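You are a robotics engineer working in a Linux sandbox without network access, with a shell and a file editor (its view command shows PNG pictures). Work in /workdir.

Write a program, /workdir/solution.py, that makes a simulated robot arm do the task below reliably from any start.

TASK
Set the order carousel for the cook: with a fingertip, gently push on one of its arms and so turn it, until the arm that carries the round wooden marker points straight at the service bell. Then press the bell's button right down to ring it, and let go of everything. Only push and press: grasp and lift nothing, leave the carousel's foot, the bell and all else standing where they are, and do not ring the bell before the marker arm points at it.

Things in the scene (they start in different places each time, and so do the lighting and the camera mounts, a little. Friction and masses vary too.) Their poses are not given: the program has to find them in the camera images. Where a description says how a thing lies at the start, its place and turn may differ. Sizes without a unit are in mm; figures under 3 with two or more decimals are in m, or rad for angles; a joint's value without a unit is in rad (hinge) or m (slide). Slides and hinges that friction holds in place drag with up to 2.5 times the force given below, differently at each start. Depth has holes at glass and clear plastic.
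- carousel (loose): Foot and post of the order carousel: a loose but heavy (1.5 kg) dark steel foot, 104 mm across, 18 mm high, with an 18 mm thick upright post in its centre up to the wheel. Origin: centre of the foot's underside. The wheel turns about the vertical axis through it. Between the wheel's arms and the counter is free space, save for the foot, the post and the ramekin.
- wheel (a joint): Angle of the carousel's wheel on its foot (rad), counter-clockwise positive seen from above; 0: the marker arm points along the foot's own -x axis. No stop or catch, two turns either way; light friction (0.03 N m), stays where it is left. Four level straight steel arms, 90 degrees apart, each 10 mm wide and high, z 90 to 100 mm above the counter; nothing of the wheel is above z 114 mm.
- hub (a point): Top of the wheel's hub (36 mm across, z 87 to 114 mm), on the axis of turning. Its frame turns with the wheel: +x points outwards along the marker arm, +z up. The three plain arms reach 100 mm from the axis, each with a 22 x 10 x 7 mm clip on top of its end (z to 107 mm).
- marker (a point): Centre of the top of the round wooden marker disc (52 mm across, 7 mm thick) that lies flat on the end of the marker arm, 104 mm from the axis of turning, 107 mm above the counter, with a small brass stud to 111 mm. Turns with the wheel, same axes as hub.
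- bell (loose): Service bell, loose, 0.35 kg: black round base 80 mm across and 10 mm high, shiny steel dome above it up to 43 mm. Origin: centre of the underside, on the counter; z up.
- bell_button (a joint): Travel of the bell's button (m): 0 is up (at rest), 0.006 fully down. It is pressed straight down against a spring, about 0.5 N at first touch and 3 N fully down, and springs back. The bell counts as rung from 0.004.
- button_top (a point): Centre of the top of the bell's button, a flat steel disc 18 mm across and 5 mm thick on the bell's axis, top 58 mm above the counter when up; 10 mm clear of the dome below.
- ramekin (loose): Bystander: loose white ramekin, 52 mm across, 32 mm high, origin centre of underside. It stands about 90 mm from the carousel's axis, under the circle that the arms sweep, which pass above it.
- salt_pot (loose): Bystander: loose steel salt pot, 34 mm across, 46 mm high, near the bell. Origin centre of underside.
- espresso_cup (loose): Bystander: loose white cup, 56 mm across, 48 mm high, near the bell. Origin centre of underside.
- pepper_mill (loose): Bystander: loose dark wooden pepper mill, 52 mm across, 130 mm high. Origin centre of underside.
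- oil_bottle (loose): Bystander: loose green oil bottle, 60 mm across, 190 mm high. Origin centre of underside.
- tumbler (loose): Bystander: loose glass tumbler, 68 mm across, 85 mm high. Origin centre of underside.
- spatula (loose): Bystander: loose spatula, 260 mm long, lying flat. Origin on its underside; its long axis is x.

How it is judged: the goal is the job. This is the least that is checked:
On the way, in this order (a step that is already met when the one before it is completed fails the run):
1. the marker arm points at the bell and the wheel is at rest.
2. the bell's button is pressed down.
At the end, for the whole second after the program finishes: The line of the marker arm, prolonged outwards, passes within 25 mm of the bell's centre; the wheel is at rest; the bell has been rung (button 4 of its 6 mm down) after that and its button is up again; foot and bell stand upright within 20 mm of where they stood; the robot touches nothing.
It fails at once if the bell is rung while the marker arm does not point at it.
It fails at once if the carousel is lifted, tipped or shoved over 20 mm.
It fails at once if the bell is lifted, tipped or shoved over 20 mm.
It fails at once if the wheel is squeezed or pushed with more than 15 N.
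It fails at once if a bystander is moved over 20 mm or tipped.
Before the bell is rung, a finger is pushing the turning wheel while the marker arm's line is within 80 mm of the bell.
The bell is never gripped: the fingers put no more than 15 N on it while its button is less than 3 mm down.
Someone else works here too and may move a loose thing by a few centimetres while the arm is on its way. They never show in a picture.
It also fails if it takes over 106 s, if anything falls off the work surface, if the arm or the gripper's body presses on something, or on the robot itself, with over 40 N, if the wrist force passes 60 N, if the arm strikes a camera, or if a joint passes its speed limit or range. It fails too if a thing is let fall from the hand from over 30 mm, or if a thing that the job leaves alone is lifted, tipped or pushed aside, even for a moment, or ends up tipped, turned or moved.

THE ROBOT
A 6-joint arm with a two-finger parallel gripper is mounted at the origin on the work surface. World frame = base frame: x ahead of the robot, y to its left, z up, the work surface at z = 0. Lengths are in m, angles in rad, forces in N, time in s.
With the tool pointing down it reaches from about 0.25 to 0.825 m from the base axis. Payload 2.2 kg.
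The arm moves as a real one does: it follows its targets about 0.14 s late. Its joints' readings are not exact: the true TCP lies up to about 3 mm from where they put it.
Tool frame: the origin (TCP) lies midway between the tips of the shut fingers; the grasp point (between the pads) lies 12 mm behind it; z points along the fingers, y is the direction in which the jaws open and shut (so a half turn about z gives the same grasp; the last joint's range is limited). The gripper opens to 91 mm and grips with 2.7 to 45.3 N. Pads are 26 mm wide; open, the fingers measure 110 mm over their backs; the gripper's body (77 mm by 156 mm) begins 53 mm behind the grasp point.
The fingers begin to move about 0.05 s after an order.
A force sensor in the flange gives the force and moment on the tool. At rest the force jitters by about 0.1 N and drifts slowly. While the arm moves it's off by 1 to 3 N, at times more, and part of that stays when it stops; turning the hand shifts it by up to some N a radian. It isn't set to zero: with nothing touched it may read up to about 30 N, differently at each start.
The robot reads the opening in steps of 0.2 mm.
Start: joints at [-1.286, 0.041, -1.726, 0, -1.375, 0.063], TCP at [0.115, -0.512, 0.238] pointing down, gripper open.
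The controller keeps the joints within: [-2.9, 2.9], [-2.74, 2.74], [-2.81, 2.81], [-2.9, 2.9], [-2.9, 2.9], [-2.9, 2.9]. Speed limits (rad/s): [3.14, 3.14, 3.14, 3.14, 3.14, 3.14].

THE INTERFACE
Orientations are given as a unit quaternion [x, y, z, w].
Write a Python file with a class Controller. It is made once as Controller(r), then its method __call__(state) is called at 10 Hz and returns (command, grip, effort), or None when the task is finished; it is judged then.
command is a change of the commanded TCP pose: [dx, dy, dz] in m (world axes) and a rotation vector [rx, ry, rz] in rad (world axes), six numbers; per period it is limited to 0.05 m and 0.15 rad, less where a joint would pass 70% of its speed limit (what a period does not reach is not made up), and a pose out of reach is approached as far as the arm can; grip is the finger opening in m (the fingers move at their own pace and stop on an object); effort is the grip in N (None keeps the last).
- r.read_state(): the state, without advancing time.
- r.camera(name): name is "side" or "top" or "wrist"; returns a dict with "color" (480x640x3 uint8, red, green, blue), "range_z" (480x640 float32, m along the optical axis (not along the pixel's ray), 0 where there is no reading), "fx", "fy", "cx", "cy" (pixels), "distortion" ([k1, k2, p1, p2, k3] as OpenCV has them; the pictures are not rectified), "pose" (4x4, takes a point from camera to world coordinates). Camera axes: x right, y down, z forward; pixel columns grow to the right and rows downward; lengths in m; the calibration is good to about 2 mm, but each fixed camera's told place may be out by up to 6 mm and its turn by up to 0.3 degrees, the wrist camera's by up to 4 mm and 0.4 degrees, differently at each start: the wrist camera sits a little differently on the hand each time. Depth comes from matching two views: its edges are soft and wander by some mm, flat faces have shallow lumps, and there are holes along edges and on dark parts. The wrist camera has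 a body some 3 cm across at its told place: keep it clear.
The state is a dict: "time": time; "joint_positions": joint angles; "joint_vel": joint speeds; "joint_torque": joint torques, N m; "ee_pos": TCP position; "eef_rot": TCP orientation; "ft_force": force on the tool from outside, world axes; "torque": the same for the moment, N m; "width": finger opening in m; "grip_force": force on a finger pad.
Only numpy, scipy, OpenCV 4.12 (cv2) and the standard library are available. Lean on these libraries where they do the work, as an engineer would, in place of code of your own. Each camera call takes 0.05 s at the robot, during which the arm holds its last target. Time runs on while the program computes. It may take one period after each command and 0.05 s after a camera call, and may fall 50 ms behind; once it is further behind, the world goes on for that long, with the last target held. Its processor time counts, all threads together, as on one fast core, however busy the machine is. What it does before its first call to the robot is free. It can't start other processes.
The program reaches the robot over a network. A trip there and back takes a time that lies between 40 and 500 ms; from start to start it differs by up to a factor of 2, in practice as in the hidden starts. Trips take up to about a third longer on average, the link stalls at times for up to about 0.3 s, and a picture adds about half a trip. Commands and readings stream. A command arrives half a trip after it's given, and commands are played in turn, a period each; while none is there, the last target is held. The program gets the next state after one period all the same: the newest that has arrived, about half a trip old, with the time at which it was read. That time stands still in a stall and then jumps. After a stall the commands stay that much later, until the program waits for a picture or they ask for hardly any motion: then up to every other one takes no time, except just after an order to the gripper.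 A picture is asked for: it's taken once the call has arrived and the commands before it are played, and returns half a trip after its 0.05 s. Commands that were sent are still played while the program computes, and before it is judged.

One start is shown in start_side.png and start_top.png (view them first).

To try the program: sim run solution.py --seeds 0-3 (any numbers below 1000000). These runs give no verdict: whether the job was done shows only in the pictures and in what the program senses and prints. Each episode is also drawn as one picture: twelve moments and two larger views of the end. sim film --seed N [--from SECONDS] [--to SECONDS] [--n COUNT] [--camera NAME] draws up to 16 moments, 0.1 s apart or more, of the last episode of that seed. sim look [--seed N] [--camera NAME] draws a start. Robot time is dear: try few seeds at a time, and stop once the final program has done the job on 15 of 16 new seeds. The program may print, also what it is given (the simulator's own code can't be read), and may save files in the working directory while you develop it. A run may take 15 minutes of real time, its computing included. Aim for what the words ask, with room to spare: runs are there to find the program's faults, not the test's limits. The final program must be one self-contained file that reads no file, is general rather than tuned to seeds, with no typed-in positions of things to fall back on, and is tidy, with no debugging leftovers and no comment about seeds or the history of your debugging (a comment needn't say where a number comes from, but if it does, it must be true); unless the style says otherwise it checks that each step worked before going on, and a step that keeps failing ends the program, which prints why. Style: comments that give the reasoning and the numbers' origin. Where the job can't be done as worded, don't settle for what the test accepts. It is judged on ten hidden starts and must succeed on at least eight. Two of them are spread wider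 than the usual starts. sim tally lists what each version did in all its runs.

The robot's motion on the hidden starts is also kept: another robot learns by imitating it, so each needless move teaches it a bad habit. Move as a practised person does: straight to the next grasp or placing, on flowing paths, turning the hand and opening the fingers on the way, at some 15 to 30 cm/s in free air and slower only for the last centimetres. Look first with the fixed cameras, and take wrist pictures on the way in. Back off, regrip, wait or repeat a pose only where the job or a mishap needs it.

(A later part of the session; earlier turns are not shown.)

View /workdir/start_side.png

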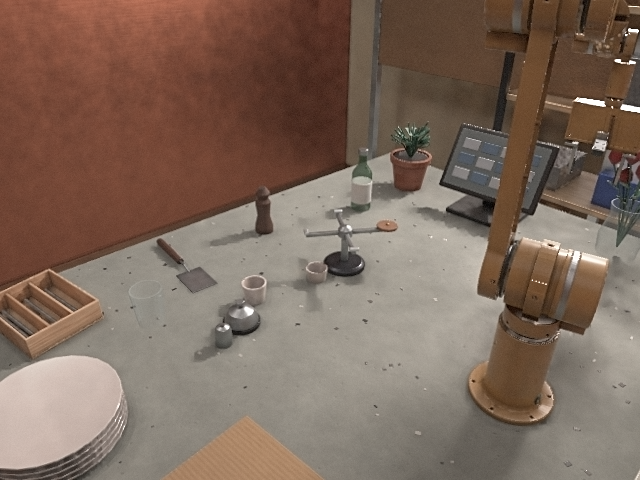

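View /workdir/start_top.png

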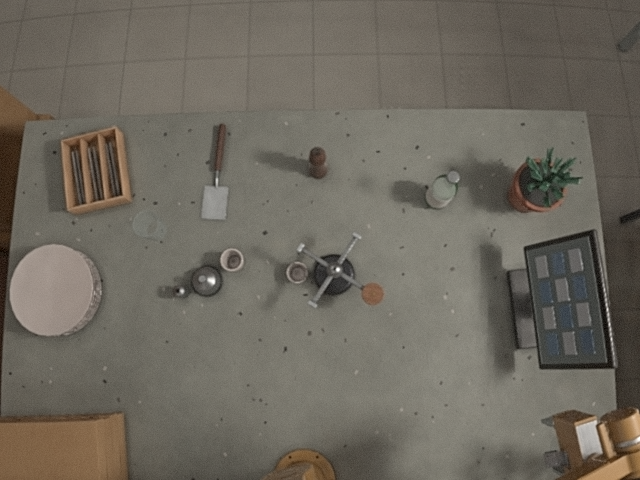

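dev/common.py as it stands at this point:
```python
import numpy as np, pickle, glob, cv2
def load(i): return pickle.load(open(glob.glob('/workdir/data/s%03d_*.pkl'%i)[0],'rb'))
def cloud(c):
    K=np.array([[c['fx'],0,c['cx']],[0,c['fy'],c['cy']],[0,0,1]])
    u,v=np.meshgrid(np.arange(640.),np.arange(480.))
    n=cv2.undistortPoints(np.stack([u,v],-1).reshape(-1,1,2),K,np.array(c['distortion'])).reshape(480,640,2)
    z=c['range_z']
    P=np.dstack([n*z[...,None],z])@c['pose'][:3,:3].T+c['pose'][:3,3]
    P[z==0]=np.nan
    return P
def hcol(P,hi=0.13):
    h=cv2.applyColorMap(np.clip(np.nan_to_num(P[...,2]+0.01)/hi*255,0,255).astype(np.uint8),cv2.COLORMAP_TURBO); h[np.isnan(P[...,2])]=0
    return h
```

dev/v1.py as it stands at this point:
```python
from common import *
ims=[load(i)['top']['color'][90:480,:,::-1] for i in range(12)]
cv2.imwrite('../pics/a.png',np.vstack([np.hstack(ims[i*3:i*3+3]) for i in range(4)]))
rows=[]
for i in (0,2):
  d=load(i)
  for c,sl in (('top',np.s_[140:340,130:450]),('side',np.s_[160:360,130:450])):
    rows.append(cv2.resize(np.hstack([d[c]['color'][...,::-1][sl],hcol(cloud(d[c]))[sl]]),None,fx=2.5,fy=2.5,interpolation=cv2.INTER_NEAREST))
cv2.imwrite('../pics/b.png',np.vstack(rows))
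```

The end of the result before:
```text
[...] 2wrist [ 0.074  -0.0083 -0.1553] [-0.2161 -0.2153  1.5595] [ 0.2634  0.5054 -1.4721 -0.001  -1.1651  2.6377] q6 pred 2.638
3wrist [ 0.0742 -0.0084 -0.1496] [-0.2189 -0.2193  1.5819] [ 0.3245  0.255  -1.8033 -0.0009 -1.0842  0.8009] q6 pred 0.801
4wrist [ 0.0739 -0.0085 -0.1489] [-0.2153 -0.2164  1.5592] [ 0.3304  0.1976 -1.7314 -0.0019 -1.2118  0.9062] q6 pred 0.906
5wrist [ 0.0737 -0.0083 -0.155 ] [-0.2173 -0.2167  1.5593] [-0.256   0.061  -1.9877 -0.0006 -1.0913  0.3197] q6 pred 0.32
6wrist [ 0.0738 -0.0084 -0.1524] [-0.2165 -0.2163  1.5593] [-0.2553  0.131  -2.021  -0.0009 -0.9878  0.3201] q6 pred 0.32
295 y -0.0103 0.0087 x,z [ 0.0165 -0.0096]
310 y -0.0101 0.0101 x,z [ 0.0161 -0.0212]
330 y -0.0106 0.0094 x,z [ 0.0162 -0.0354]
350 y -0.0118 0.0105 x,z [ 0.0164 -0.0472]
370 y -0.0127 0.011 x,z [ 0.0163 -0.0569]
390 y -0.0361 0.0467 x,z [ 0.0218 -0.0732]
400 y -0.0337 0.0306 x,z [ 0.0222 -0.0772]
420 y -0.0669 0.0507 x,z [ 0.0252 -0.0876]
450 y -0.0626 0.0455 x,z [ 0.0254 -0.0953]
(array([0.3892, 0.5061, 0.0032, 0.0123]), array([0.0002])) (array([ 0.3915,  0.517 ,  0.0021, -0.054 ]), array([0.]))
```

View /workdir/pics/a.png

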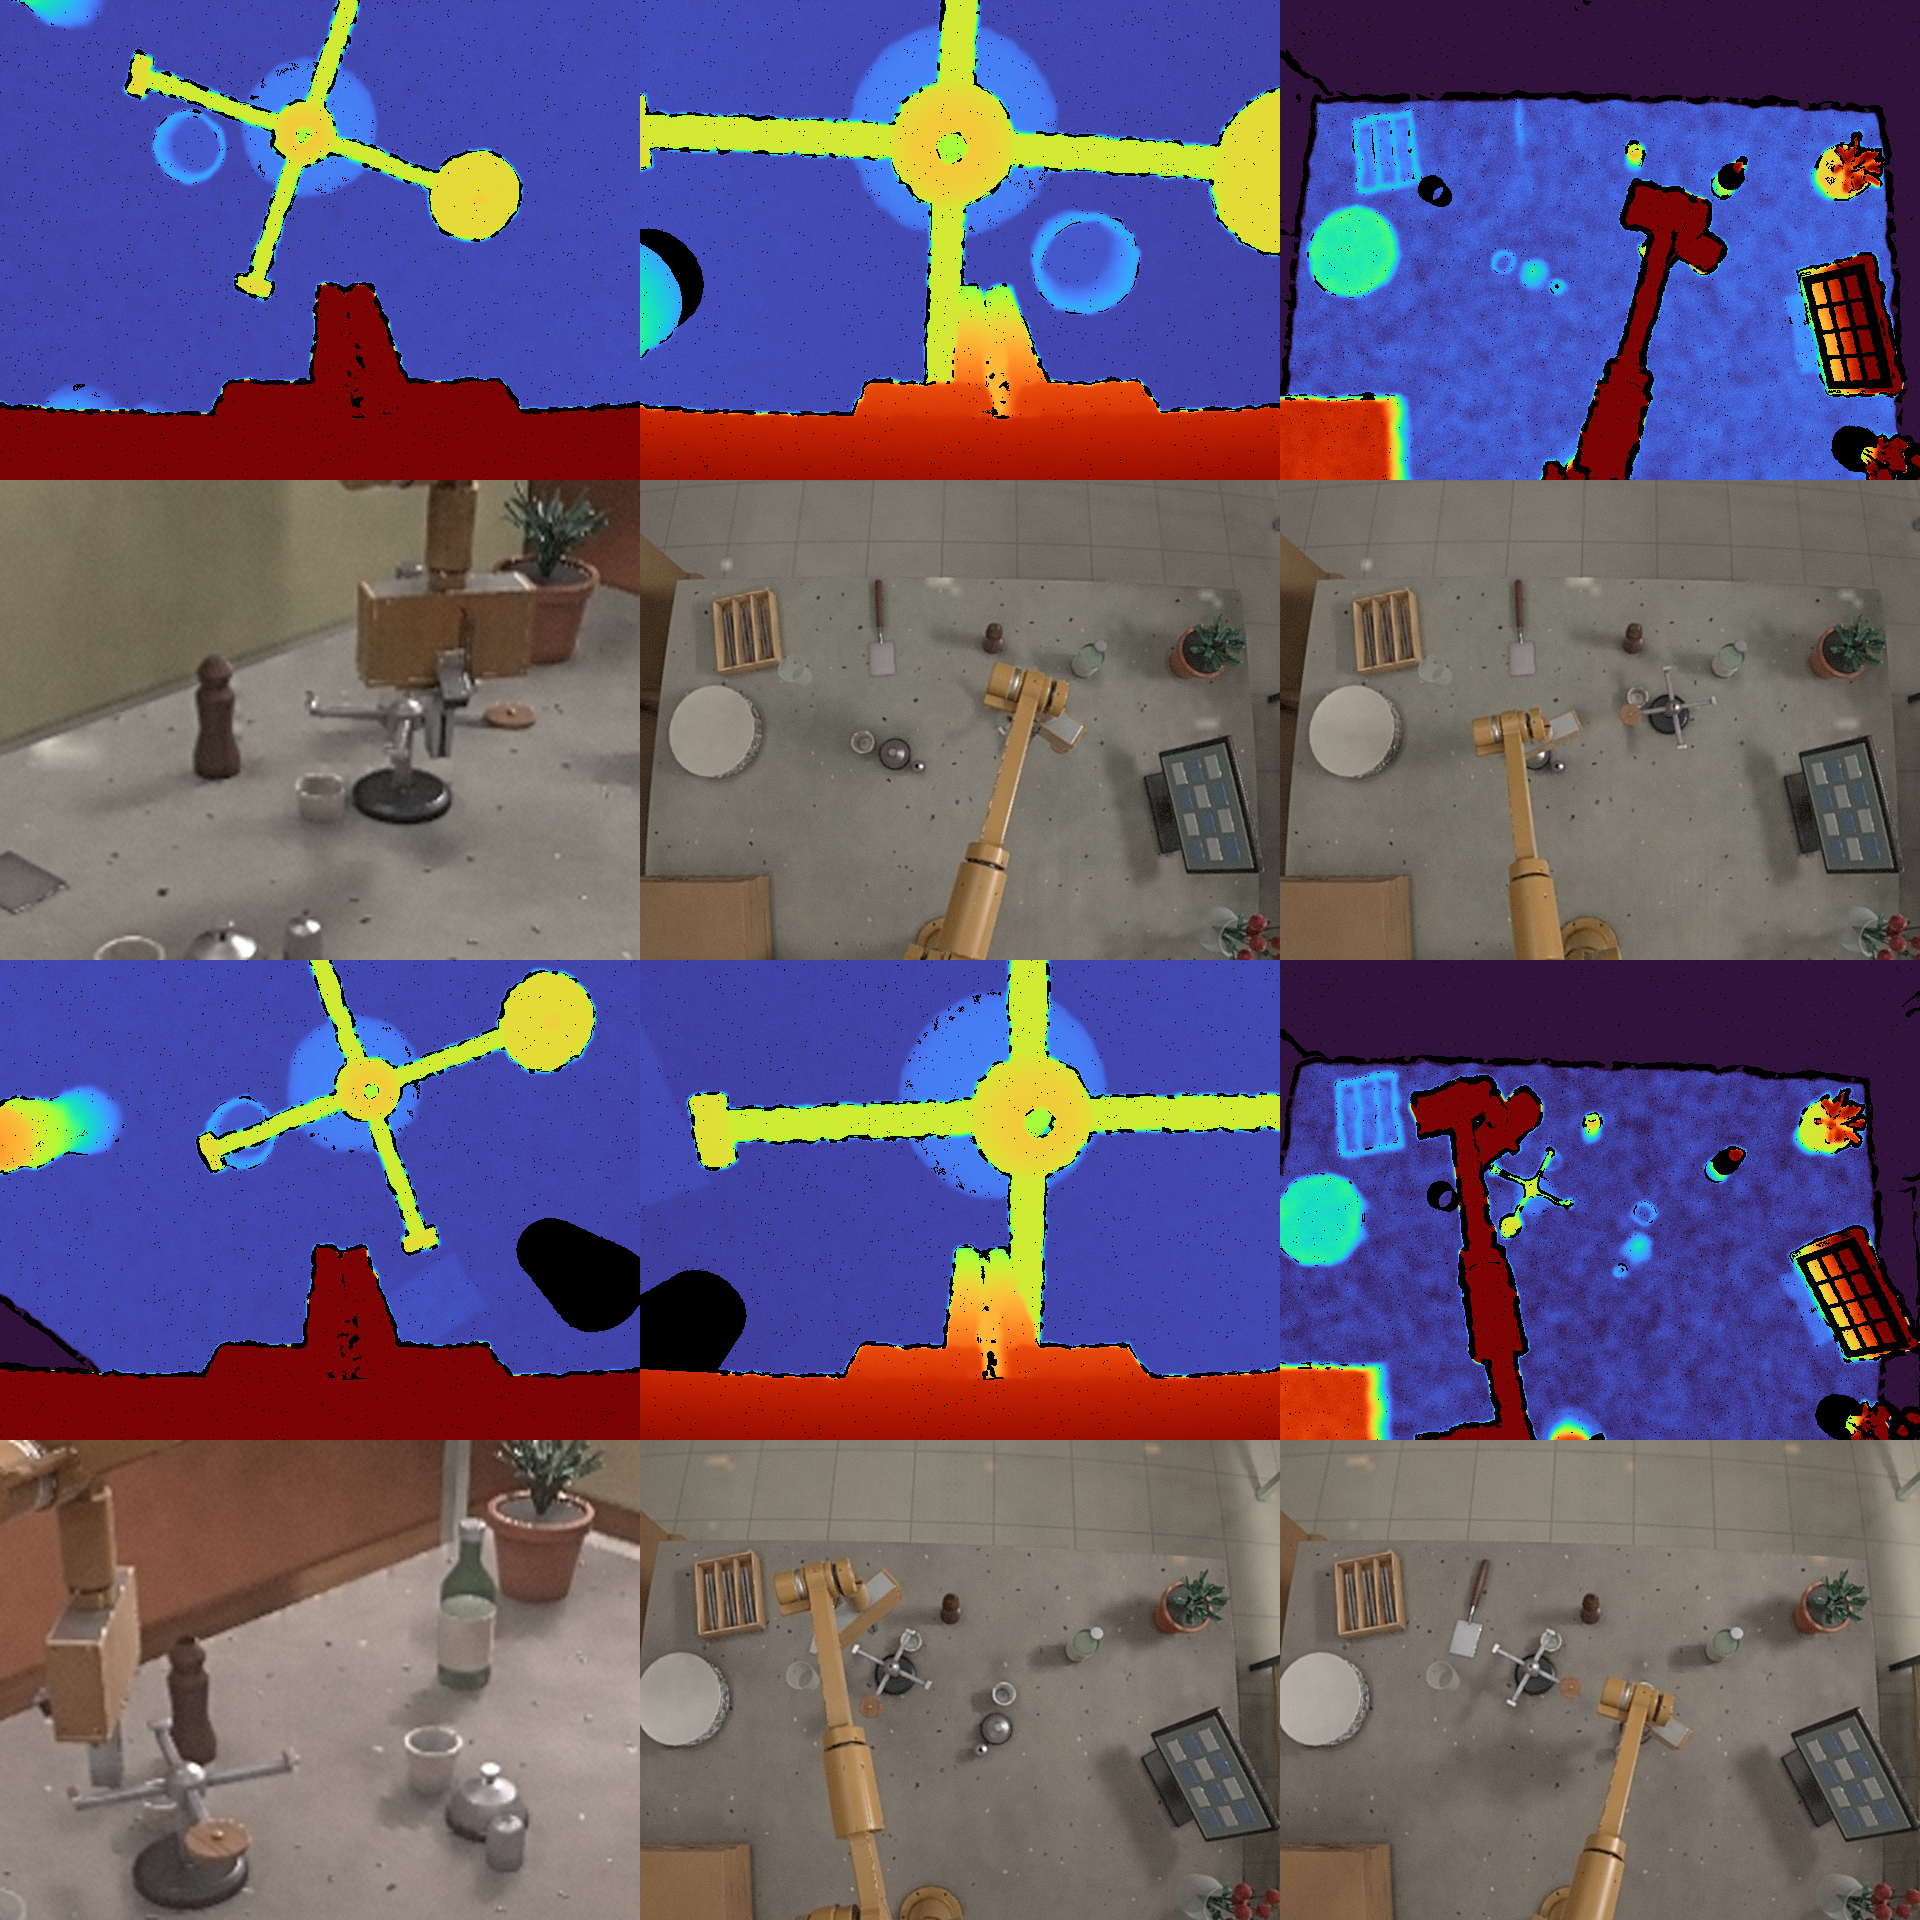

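```bash
cd /workdir; cat > solution.py <<'E'
"""Turn the order carousel until its marker points at the bell, then ring the bell.

The hand points down throughout, fingers shut, so a pose is (x, y, z, yaw); yaw is the
heading of the tool's x axis, the side that carries the wrist camera.

1. The top camera finds wheel, bell and tall things; an arm and a direction are chosen.
2. Above the gap behind that arm the wrist camera measures the wheel again.
3. The fingertip sinks into the gap and pushes the arm round, the hand turning with it.
   Just short of the aim a wrist picture tells exactly how much is left to push.
4. Above the bell, bell and wheel are measured once more. Only if the aim holds is the
   button pressed, until the force sensor feels its end stop.

Every picture halts the arm, so pictures are taken only where it must slow down anyway.
"""
from collections import deque, namedtuple

import cv2
import numpy as np
from scipy.spatial.transform import Rotation

PERIOD = 0.1
QUARTER = np.pi / 2

# The things, from the task's description.
ARM_HALF, ARM_LENGTH, ARM_Z = 0.005, 0.100, (0.090, 0.100)
MARKER_AT, MARKER_RADIUS, MARKER_Z = 0.104, 0.026, (0.100, 0.107)
BELL_RADIUS, BELL_BASE_Z = 0.040, (0.0, 0.010)
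BUTTON_Z, BUTTON_TRAVEL = 0.058, 0.006
SPRING_FIRST, SPRING_FULL = 0.5, 3.0

# The robot. Mount and shoulder offset were worked out from reported poses and joint
# angles; the fingers' half thickness and the carriages were measured in wrist pictures.
MOUNT_POS = np.array([0.0738, -0.0084, -0.1524])
MOUNT_ROT = Rotation.from_rotvec([-0.2164, -0.2163, 1.5593]).as_matrix()
SHOULDER_OFFSET = 0.0335
FINGER_HALF_X, FINGER_HALF_Y = 0.013, 0.0085
# Fingers, their carriages, body, camera: centre x, half x, half y, underside above the TCP.
HAND_BOXES = np.array([[0.0, 0.013, 0.012, 0.0], [0.0, 0.022, 0.040, 0.045],
                       [0.0, 0.039, 0.078, 0.065], [0.074, 0.020, 0.030, 0.132]])
LAST_JOINT_LIMIT = 2.82     # the controller stops at 2.9
REACH = 0.80                # the arm reaches 0.825

# Heights of the TCP.
PUSH_Z = 0.086              # covers the arm's whole side even if the TCP is 3 mm off
CLEAR_Z = 0.135             # 2 cm above the hub
WHEEL_LOOK_Z = 0.165        # the wheel stays in view even if it was moved by 5 cm
BELL_LOOK_Z = 0.135         # the camera sees the button past the fingertips

# Where the fingertip pushes, by arm (0 carries the marker): as far out as keeps the
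# finger 7 mm or more from the disc, which begins at 78 mm, and from the clips, at 90 mm.
PUSH_RADIUS = (0.058, 0.068, 0.068, 0.068)
ENTRY = 0.50                # rad before contact: about the middle of the gap between arms
STOP_SHORT = np.radians(3)  # 3.5 mm at the finger, more than the first push can be off
AIM_GOOD = 0.003            # a miss at the bell that is not worth a further push
AIM_LIMIT = 0.015           # 25 mm are allowed; the rest is kept for measuring errors

FREE_SPEED, NEAR_SPEED, TOUCH_SPEED, PRESS_SPEED = 0.27, 0.15, 0.06, 0.008
TURN_RATE = 1.2             # rad/s; braking from it is too gentle for the wheel to coast on
ROOM = 0.025                # wanted between the hand and anything it passes
KNOCK = 15.0                # N within half a second: far more than the sensor's own errors
TRIES = 4

Wheel = namedtuple("Wheel", "hub angle")


class Failure(Exception):
    """A step that cannot be made to work; the message says why."""


def unit(angle):
    return np.stack([np.cos(angle), np.sin(angle)], -1)


def wrap(angle):
    return (angle + np.pi) % (2 * np.pi) - np.pi


def at_height(xy, z):
    return np.concatenate([xy, np.broadcast_to(z, xy.shape[:-1])[..., None]], -1)


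def grid(centre, half, step):
    """Square grid of 2-D points, indexed [first coordinate, second coordinate]."""
    n = round(half / step)
    ticks = np.arange(-n, n + 1) * step
    return np.stack(np.meshgrid(ticks, ticks, indexing="ij"), -1) + centre


def turn_needed(wheel, bell):
    """The shorter turn that makes the marker arm point at the bell."""
    dx, dy = bell - wheel.hub
    return wrap(np.arctan2(dy, dx) - wheel.angle)


def miss(wheel, bell):
    """Arc, at the bell's distance, by which the marker arm's line misses the bell."""
    return abs(turn_needed(wheel, bell)) * np.linalg.norm(bell - wheel.hub)


# ---------------------------------------------------------------------------- seeing

CELL = 0.003                                # about one pixel of the top camera
WORKSPACE = (np.array([0.5, 0.0]), 0.55)    # centre and half side of the area searched
NEARBY = 0.09                               # how far a moved thing is looked for


class Picture:
    """One camera picture, read by projecting world points into it."""

    def __init__(self, shot):
        self.shot = shot
        self.rot = shot["pose"][:3, :3]
        self.eye = shot["pose"][:3, 3].copy()
        self.color = cv2.GaussianBlur(shot["color"].astype(np.float32), (0, 0), 0.7)

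    def project(self, points):
        """Pixels (-1 if far out of view) and depths of an m x n x 3 array of points.

        Written out because cv2.projectPoints also builds Jacobians, which takes too long.
        """
        s = self.shot
        k1, k2, p1, p2, k3 = map(float, s["distortion"])
        local = ((points - self.eye) @ self.rot).astype(np.float32)
        x, y = local[..., 0] / local[..., 2], local[..., 1] / local[..., 2]
        r2 = x * x + y * y
        gain = 1 + r2 * (k1 + r2 * (k2 + r2 * k3))
        u = s["fx"] * (x * gain + 2 * p1 * x * y + p2 * (r2 + 2 * x * x)) + s["cx"]
        v = s["fy"] * (y * gain + 2 * p2 * x * y + p1 * (r2 + 2 * y * y)) + s["cy"]
        pixels = np.dstack([u, v]).astype(np.float32)
        pixels[r2 > 1.2] = -1       # further out the distortion folds back into the picture
        return pixels, local[..., 2]

    def surface(self, points):
        """What the camera sees along the rays through the points; NaN without a reading."""
        pixels, depth = self.project(points)
        seen = cv2.remap(self.shot["range_z"], pixels, None, cv2.INTER_NEAREST)
        ratio = np.where(seen > 0, seen / depth, np.nan)
        return self.eye + (points - self.eye) * ratio[..., None]

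    def level(self, centre, half):
        """Correct the camera's height so that the counter round `centre` lies at z = 0."""
        z = self.surface(at_height(grid(centre, half, half / 25), 0.0))[..., 2]
        z = z[np.abs(z) < 0.015]
        if len(z) > 100:
            self.eye[2] -= np.median(z)

    def tool_frame(self):
        """Wrist pictures: the tool's rotation and position when the picture was taken."""
        rot = self.rot @ MOUNT_ROT.T
        return rot, self.shot["pose"][:3, 3] - rot @ MOUNT_POS


def mount_error(pic):
    """How far, in tool axes, a wrist picture shows the shut fingers from where they are."""
    rot, tcp = pic.tool_frame()
    y, z = np.meshgrid(np.arange(-0.025, 0.025, 0.0004), np.arange(-0.045, -0.015, 0.001))
    face = np.dstack([np.full_like(y, FINGER_HALF_X), y, z])
    seen = (pic.surface(face @ rot.T + tcp) - tcp) @ rot
    on = np.abs(seen[..., 0] - FINGER_HALF_X) < 0.008
    rows = [row[keep] for row, keep in zip(seen, on) if keep.sum() > 20]
    if len(rows) < 10:
        raise Failure("the wrist camera does not see the shut fingers")
    across = np.median([(row[0, 1] + row[-1, 1]) / 2 for row in rows])
    return np.array([np.median(np.vstack(rows)[:, 0]) - FINGER_HALF_X, across, 0.0])


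def circle_outline(centre, radius, heights, count):
    """Outline rows: point x, y, outward normal x, y, bottom z, top z."""
    normals = unit(np.arange(count) * 2 * np.pi / count)
    return np.c_[centre + radius * normals, normals, np.tile(heights, (count, 1))]


def wheel_outline():
    """The marker's rim and the sides of the arms between the hub and the disc or clips."""
    rows = list(circle_outline([MARKER_AT, 0], MARKER_RADIUS, MARKER_Z, 40))
    for arm in range(4):
        along, across = unit(arm * QUARTER), unit((arm + 1) * QUARTER)
        for r in np.arange(0.025, 0.085 if arm else 0.074, 0.003):
            rows += [[*(r * along + s * ARM_HALF * across), *(s * across), *ARM_Z] for s in (-1, 1)]
    return np.array(rows)


def wheel_template(angle):
    """Positive on arms and marker, negative between them, each part summing to one."""
    xy = grid(0, 0.141, CELL) @ np.array([unit(angle), unit(angle + QUARTER)]).T
    size = np.abs(xy)
    gap = np.minimum(np.maximum(size.min(-1) - ARM_HALF, size.max(-1) - ARM_LENGTH),
                     np.linalg.norm(xy - [MARKER_AT, 0], axis=-1) - MARKER_RADIUS)
    on, off = gap < 0, (gap > 0.009) & (gap < 0.022)    # depth edges are soft in between
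    return (on / on.sum() - off / off.sum()).astype(np.float32)


WHEEL_OUTLINE = wheel_outline()
BELL_OUTLINE = circle_outline([0, 0], BELL_RADIUS, BELL_BASE_Z, 72)
TEMPLATE_ANGLES = np.radians(np.arange(0, 360, 5))
WHEEL_TEMPLATES = [wheel_template(angle) for angle in TEMPLATE_ANGLES]
# The bell's height over the radius, with button and rim blurred as depth pictures show them.
BELL_RADII = np.linalg.norm(grid(0, 0.045, CELL), axis=-1)
BELL_MASK = (BELL_RADII < 0.045).astype(np.float32)
BELL_PROFILE = BELL_MASK * np.interp(BELL_RADII, [0, 0.009, 0.020, 0.030, 0.038, 0.045],
                                     [0.052, 0.048, 0.037, 0.027, 0.012, 0.002]).astype(np.float32)


def fit_outline(pic, outline, centre, angle=None):
    """Slide an outline onto the colour edges, which unlike depth edges do not wander.

    Returns centre and angle. Without an angle the thing is round and darker than the counter.
    """
    round_dark = angle is None
    angle = angle or 0.0
    offsets = np.linspace(-0.016, 0.016, 161)
    pitch = offsets[1] - offsets[0]
    for span in (0.006, 0.002, 0.0006):
        rot = np.array([unit(angle), unit(angle + QUARTER)])
        arms, normals = outline[:, :2] @ rot, outline[:, 2:4] @ rot
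        # A side that faces the camera shows its lower edge, one that faces away its upper edge.
        facing = ((pic.eye[:2] - centre - arms) * normals).sum(1) > 0
        z = np.where(facing, outline[:, 4], outline[:, 5])[:, None]
        lines = at_height((centre + arms)[:, None] + normals[:, None] * offsets[:, None], z)
        pixels, depth = pic.project(lines)
        color = cv2.remap(pic.color, pixels, None, cv2.INTER_LINEAR, borderValue=[np.nan] * 3)
        slope = np.gradient(color, axis=1) * (depth / pic.shot["fx"] / pitch)[..., None]
        edge = np.maximum(slope.mean(-1), 0) if round_dark else np.sqrt((slope ** 2).mean(-1))
        # Saturate, so that a few glints cannot outvote a long faint edge; skip what is covered.
        edge = np.nan_to_num(edge / (edge + 12))
        edge[(pic.surface(lines)[:, 60:101, 2] > z + 0.03).any(1)] = 0
        ticks = np.linspace(-span, span, 11)
        turns = [0.0] if round_dark else ticks / ARM_LENGTH
        trials = np.stack(np.meshgrid(ticks, ticks, turns), -1).reshape(-1, 3)
        lever = arms[:, 0] * normals[:, 1] - arms[:, 1] * normals[:, 0]
        columns = ((np.c_[normals, lever] @ trials.T - offsets[0]) / pitch).astype(np.float32)
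        rows = np.repeat(np.arange(len(edge), dtype=np.float32)[:, None], len(trials), 1)
        best = trials[cv2.remap(edge, columns, rows, cv2.INTER_LINEAR).sum(0).argmax()]
        centre, angle = centre + best[:2], angle + best[2]
    return centre, angle


def find_wheel(pic, near=None):
    """The wheel, anywhere or close to an expected one; None if too little of it shows."""
    centre, half = WORKSPACE if near is None else (near.hub, NEARBY + 0.141)
    xy = grid(centre, half, CELL)
    z = pic.surface(at_height(xy, ARM_Z[1]))[..., 2]
    # +1 at the wheel's height, -1 below it, 0 where something taller or a hole hides it.
    vote = (((z > 0.065) & (z < 0.125)).astype(np.float32) - (z <= 0.065))
    if near is None:
        # The plain sweep over all angles is slow, so first find the one place worth it.
        small = cv2.resize(vote, None, fx=0.5, fy=0.5, interpolation=cv2.INTER_AREA)
        peak = np.max([cv2.filter2D(small, -1, t[1::2, 1::2]) for t in WHEEL_TEMPLATES[::2]], 0)
        i, j = np.unravel_index(peak.argmax(), peak.shape)
        near, turn_range = Wheel(xy[2 * i, 2 * j], 0.0), np.pi
        return find_wheel_near(pic, near, turn_range)
    return find_wheel_near(pic, near, 0.7)
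E
python3 - <<'E'
s=open('/workdir/solution.py').read()
s=s[:s.index('def find_wheel(pic')]
s+='''def wheel_votes(pic, centre, half):
    """Grid, and on it +1 at the wheel's height, -1 below, 0 where the view is blocked."""
    xy = grid(centre, half, CELL)
    z = pic.surface(at_height(xy, ARM_Z[1]))[..., 2]
    return xy, ((z > 0.065) & (z < 0.125)).astype(np.float32) - (z <= 0.065)


def find_wheel(pic, near=None):
    """The wheel, anywhere or close to an expected one; None if too little of it shows."""
    if near is None:
        # Half resolution and every other angle are enough to single out the place.
        xy, votes = wheel_votes(pic, *WORKSPACE)
        votes = cv2.blur(votes, (2, 2))[::2, ::2]
        fit = np.max([cv2.filter2D(votes, -1, t[1::2, 1::2]) for t in WHEEL_TEMPLATES[::2]], 0)
        centre = xy[::2, ::2].reshape(-1, 2)[fit.argmax()]
        choices = range(len(TEMPLATE_ANGLES))
    else:
        # The marker may be out of view, so stay within an eighth of a turn of the known angle.
        centre = near.hub
        choices = np.flatnonzero(np.abs(wrap(TEMPLATE_ANGLES - near.angle)) < QUARTER / 2)
    border = len(WHEEL_TEMPLATES[0]) // 2
    xy, votes = wheel_votes(pic, centre, NEARBY + border * CELL)
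    fit = np.array([cv2.matchTemplate(votes, WHEEL_TEMPLATES[c], cv2.TM_CCORR) for c in choices])
    c, i, j = np.unravel_index(fit.argmax(), fit.shape)
    if fit.max() < 0.9:     # a perfect match scores 2, bare counter 0
        return None
    return Wheel(*fit_outline(pic, WHEEL_OUTLINE, xy[i + border, j + border],
                              TEMPLATE_ANGLES[choices[c]]))


def find_bell(pic, near=None):
    """The bell's centre, anywhere or close to an expected one; None if it does not show."""
    xy = grid(*(WORKSPACE if near is None else (near, NEARBY + 0.045)), CELL)
    z = pic.surface(at_height(xy, 0.025))[..., 2].astype(np.float32)
    valid = z < 0.11        # anything higher is the robot, in front of what lies there
    z = np.where(valid, z, 0)
    valid = valid.astype(np.float32)

    def total(image, kernel):
        return cv2.filter2D(image, -1, kernel, borderType=cv2.BORDER_CONSTANT)

    count = total(valid, BELL_MASK)
    squares = total(z * z, BELL_MASK) - 2 * total(z, BELL_PROFILE) + total(valid, BELL_PROFILE ** 2)
    error = np.where(count > 0.7 * BELL_MASK.sum(), squares / np.maximum(count, 1), np.inf)
    if error.min() > 0.010 ** 2:    # the bell fits to about 5 mm rms, other things to 12 or worse
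        return None
    return fit_outline(pic, BELL_OUTLINE, xy.reshape(-1, 2)[error.argmin()])[0]


def find_tall_things(pic):
    """Points on whatever stands higher than the wheel, the robot left out."""
    seen = pic.surface(at_height(grid(*WORKSPACE, 0.005), 0.15))
    z = seen[..., 2]
    # Nothing on the counter reaches 0.3 m; the margin removes the robot's lower parts with it.
    robot = cv2.dilate((z > 0.3).astype(np.uint8), np.ones((13, 13), np.uint8))
    tall = ((z > 0.118) & (robot == 0)).astype(np.uint8)
    return seen[cv2.morphologyEx(tall, cv2.MORPH_OPEN, np.ones((2, 2), np.uint8)) & tall > 0]
'''
open('/workdir/solution.py','w').write(s)
E
cd dev; cat > v6.py <<'E'
import sys; sys.path.insert(0,'..')
from common import load,pickle,cv2,np; import time
from solution import *
np.set_printoptions(precision=4,suppress=True,linewidth=170)
def draw(p,w,b,up=1):
    im=cv2.resize(p.shot['color'][...,::-1],None,fx=up,fy=up,interpolation=cv2.INTER_CUBIC)
    for o,c,a in ((WHEEL_OUTLINE,*(w or (None,0))),(BELL_OUTLINE,b,0.)):
        if c is None: continue
        rot=np.array([unit(a),unit(a+QUARTER)]); X=o[:,:2]@rot+c; f=((p.eye[:2]-X)*(o[:,2:4]@rot)).sum(1)>0
        for q in p.project(at_height(X,np.where(f,o[:,4],o[:,5]))[None])[0][0]: cv2.circle(im,tuple(np.round((q+.5)*up-.5).astype(int).tolist()),1,(0,0,255),-1)
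    return im
def crop(p,im,c,z,up,h):
    u,v=(p.project(np.array([[[*c,z]]]))[0][0,0]*up).astype(int); return im[v-h:v+h,u-h:u+h]
if __name__=='__main__':
  ims=[]
  for i in range(12):
    t=time.time(); p=Picture(load(i)['top']); p.level(*WORKSPACE); w=find_wheel(p); b=find_bell(p); T=find_tall_things(p)
    print(i,w,b,len(T),round(time.time()-t,2)); im=draw(p,w,b,4)
    ims.append(np.vstack([crop(p,im,w.hub,.1,4,240),np.pad(crop(p,im,b,0,4,90),((0,0),(150,150),(0,0)))]))
  cv2.imwrite('../pics/a.png',np.vstack([np.hstack(ims[i*4:i*4+4]) for i in range(3)]))
  ims=[]
  for f in ('2401','3630'):
    log,pics=pickle.load(open('ex_%s.pkl'%f,'rb'))
    p=Picture(pics['0top'][0]); p.level(*WORKSPACE); w=find_wheel(p); b=find_bell(p); print(w,b)
    for k in pics:
        if k[0]=='0' or 'side' in k: continue
        t=time.time(); p=Picture(pics[k][0])
        if 'wrist' in k:
            if k[0]=='1': e=mount_error(p)
            print('   mount',mount_error(p)); p.eye-=p.tool_frame()[0]@e; p.level(p.eye[:2],.15)
        else: p.level(*WORKSPACE)
        n=Wheel(w.hub,w.angle+(turn_needed(w,b) if k[0]>'2' else 0)); w2=find_wheel(p,n); b2=find_bell(p,b)
        print(k,w2,b2,round(time.time()-t,2))
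        if k in('1wrist','3wrist','5wrist'): ims.append(draw(p,w2,b2))
  cv2.imwrite('../pics/b.png',np.vstack([np.hstack(ims[i*3:i*3+3]) for i in range(2)]))
E
python3 v6.py
```

View /workdir/pics/a.png

View /workdir/pics/b.png

```text
0 Wheel(hub=array([0.641 , 0.0139]), angle=np.float64(1.7065292519943296)) [ 0.4703 -0.1166] 716 0.51
1 Wheel(hub=array([ 0.5463, -0.2056]), angle=np.float64(0.8810646259971647)) [0.5676 0.2319] 573 0.54
2 Wheel(hub=array([0.6218, 0.2034]), angle=np.float64(2.6828603405912106)) [ 0.6668 -0.0815] 848 0.44
3 Wheel(hub=array([ 0.5775, -0.1948]), angle=np.float64(3.7937243543875248)) [0.4695 0.1365] 956 0.49
4 Wheel(hub=array([ 0.5761, -0.1682]), angle=np.float64(5.379720681182421)) [0.465  0.2386] 670 0.5
5 Wheel(hub=array([0.5443, 0.2106]), angle=np.float64(1.4162634015954636)) [ 0.4898 -0.0692] 778 0.47
6 Wheel(hub=array([0.6045, 0.0306]), angle=np.float64(0.8378646259971647)) [ 0.439  -0.0789] 709 0.49
7 Wheel(hub=array([ 0.5284, -0.2378]), angle=np.float64(2.0623951023931952)) [0.4887 0.0921] 712 0.52
8 Wheel(hub=array([0.5888, 0.1046]), angle=np.float64(2.7104603405912107)) [ 0.4585 -0.1512] 756 0.44
9 Wheel(hub=array([ 0.6202, -0.1632]), angle=np.float64(5.041054830783556)) [0.486  0.2034] 610 0.45
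10 Wheel(hub=array([0.6445, 0.2094]), angle=np.float64(4.627122517784974)) [ 0.4529 -0.1156] 968 0.47
11 Wheel(hub=array([0.5388, 0.0315]), angle=np.float64(5.7395865315812875)) [ 0.4283 -0.2166] 665 0.49
Wheel(hub=array([ 0.5775, -0.1948]), angle=np.float64(3.7937243543875248)) [0.4695 0.1365]
   mount [0.001  0.0011 0.    ]
1wrist Wheel(hub=array([ 0.5753, -0.193 ]), angle=np.float64(3.807724354387525)) None 0.11
1top None [0.4698 0.1363] 0.06
   mount [0.0009 0.0014 0.    ]
2wrist Wheel(hub=array([ 0.5762, -0.1929]), angle=np.float64(3.811724354387525)) None 0.12
   mount [ 0.0008 -0.0034  0.    ]
3wrist Wheel(hub=array([ 0.5767, -0.1948]), angle=np.float64(1.8365957145940461)) None 0.1
3top Wheel(hub=array([ 0.5776, -0.1951]), angle=np.float64(1.7901292519943295)) [0.4692 0.1364] 0.11
   mount [0.001  0.0011 0.    ]
4wrist Wheel(hub=array([ 0.577 , -0.1953]), angle=np.float64(1.7653292519943296)) None 0.1
   mount [0.0009 0.0012 0.    ]
5wrist None None 0.05
5top Wheel(hub=array([ 0.5783, -0.1949]), angle=np.float64(1.7829292519943296)) None 0.09
   mount [0.0009 0.0018 0.    ]
6wrist None None 0.06
Wheel(hub=array([0.5888, 0.1046]), angle=np.float64(2.7104603405912107)) [ 0.4585 -0.1512]
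   mount [-0.0007 -0.0007  0.    ]
1wrist Wheel(hub=array([0.587 , 0.1038]), angle=np.float64(2.724860340591211)) None 0.1
1top Wheel(hub=array([0.5888, 0.1046]), angle=np.float64(2.708060340591211)) [ 0.4586 -0.1512] 0.1
   mount [-0.0005 -0.0004  0.    ]
2wrist Wheel(hub=array([0.5846, 0.1054]), angle=np.float64(2.717260340591211)) None 0.1
   mount [-0.0005  0.0041  0.    ]
3wrist None None 0.06
3top Wheel(hub=array([0.5886, 0.1051]), angle=np.float64(4.246856667386108)) [ 0.4589 -0.1513] 0.11
   mount [-0.0005 -0.0006  0.    ]
4wrist Wheel(hub=array([0.585 , 0.1041]), angle=np.float64(4.278856667386108)) None 0.08
   mount [-0.0006 -0.0006  0.    ]
5wrist None None 0.05
5top Wheel(hub=array([0.5886, 0.1044]), angle=np.float64(4.260056667386109)) None 0.1
   mount [-0.0005 -0.0006  0.    ]
6wrist None None 0.05
```

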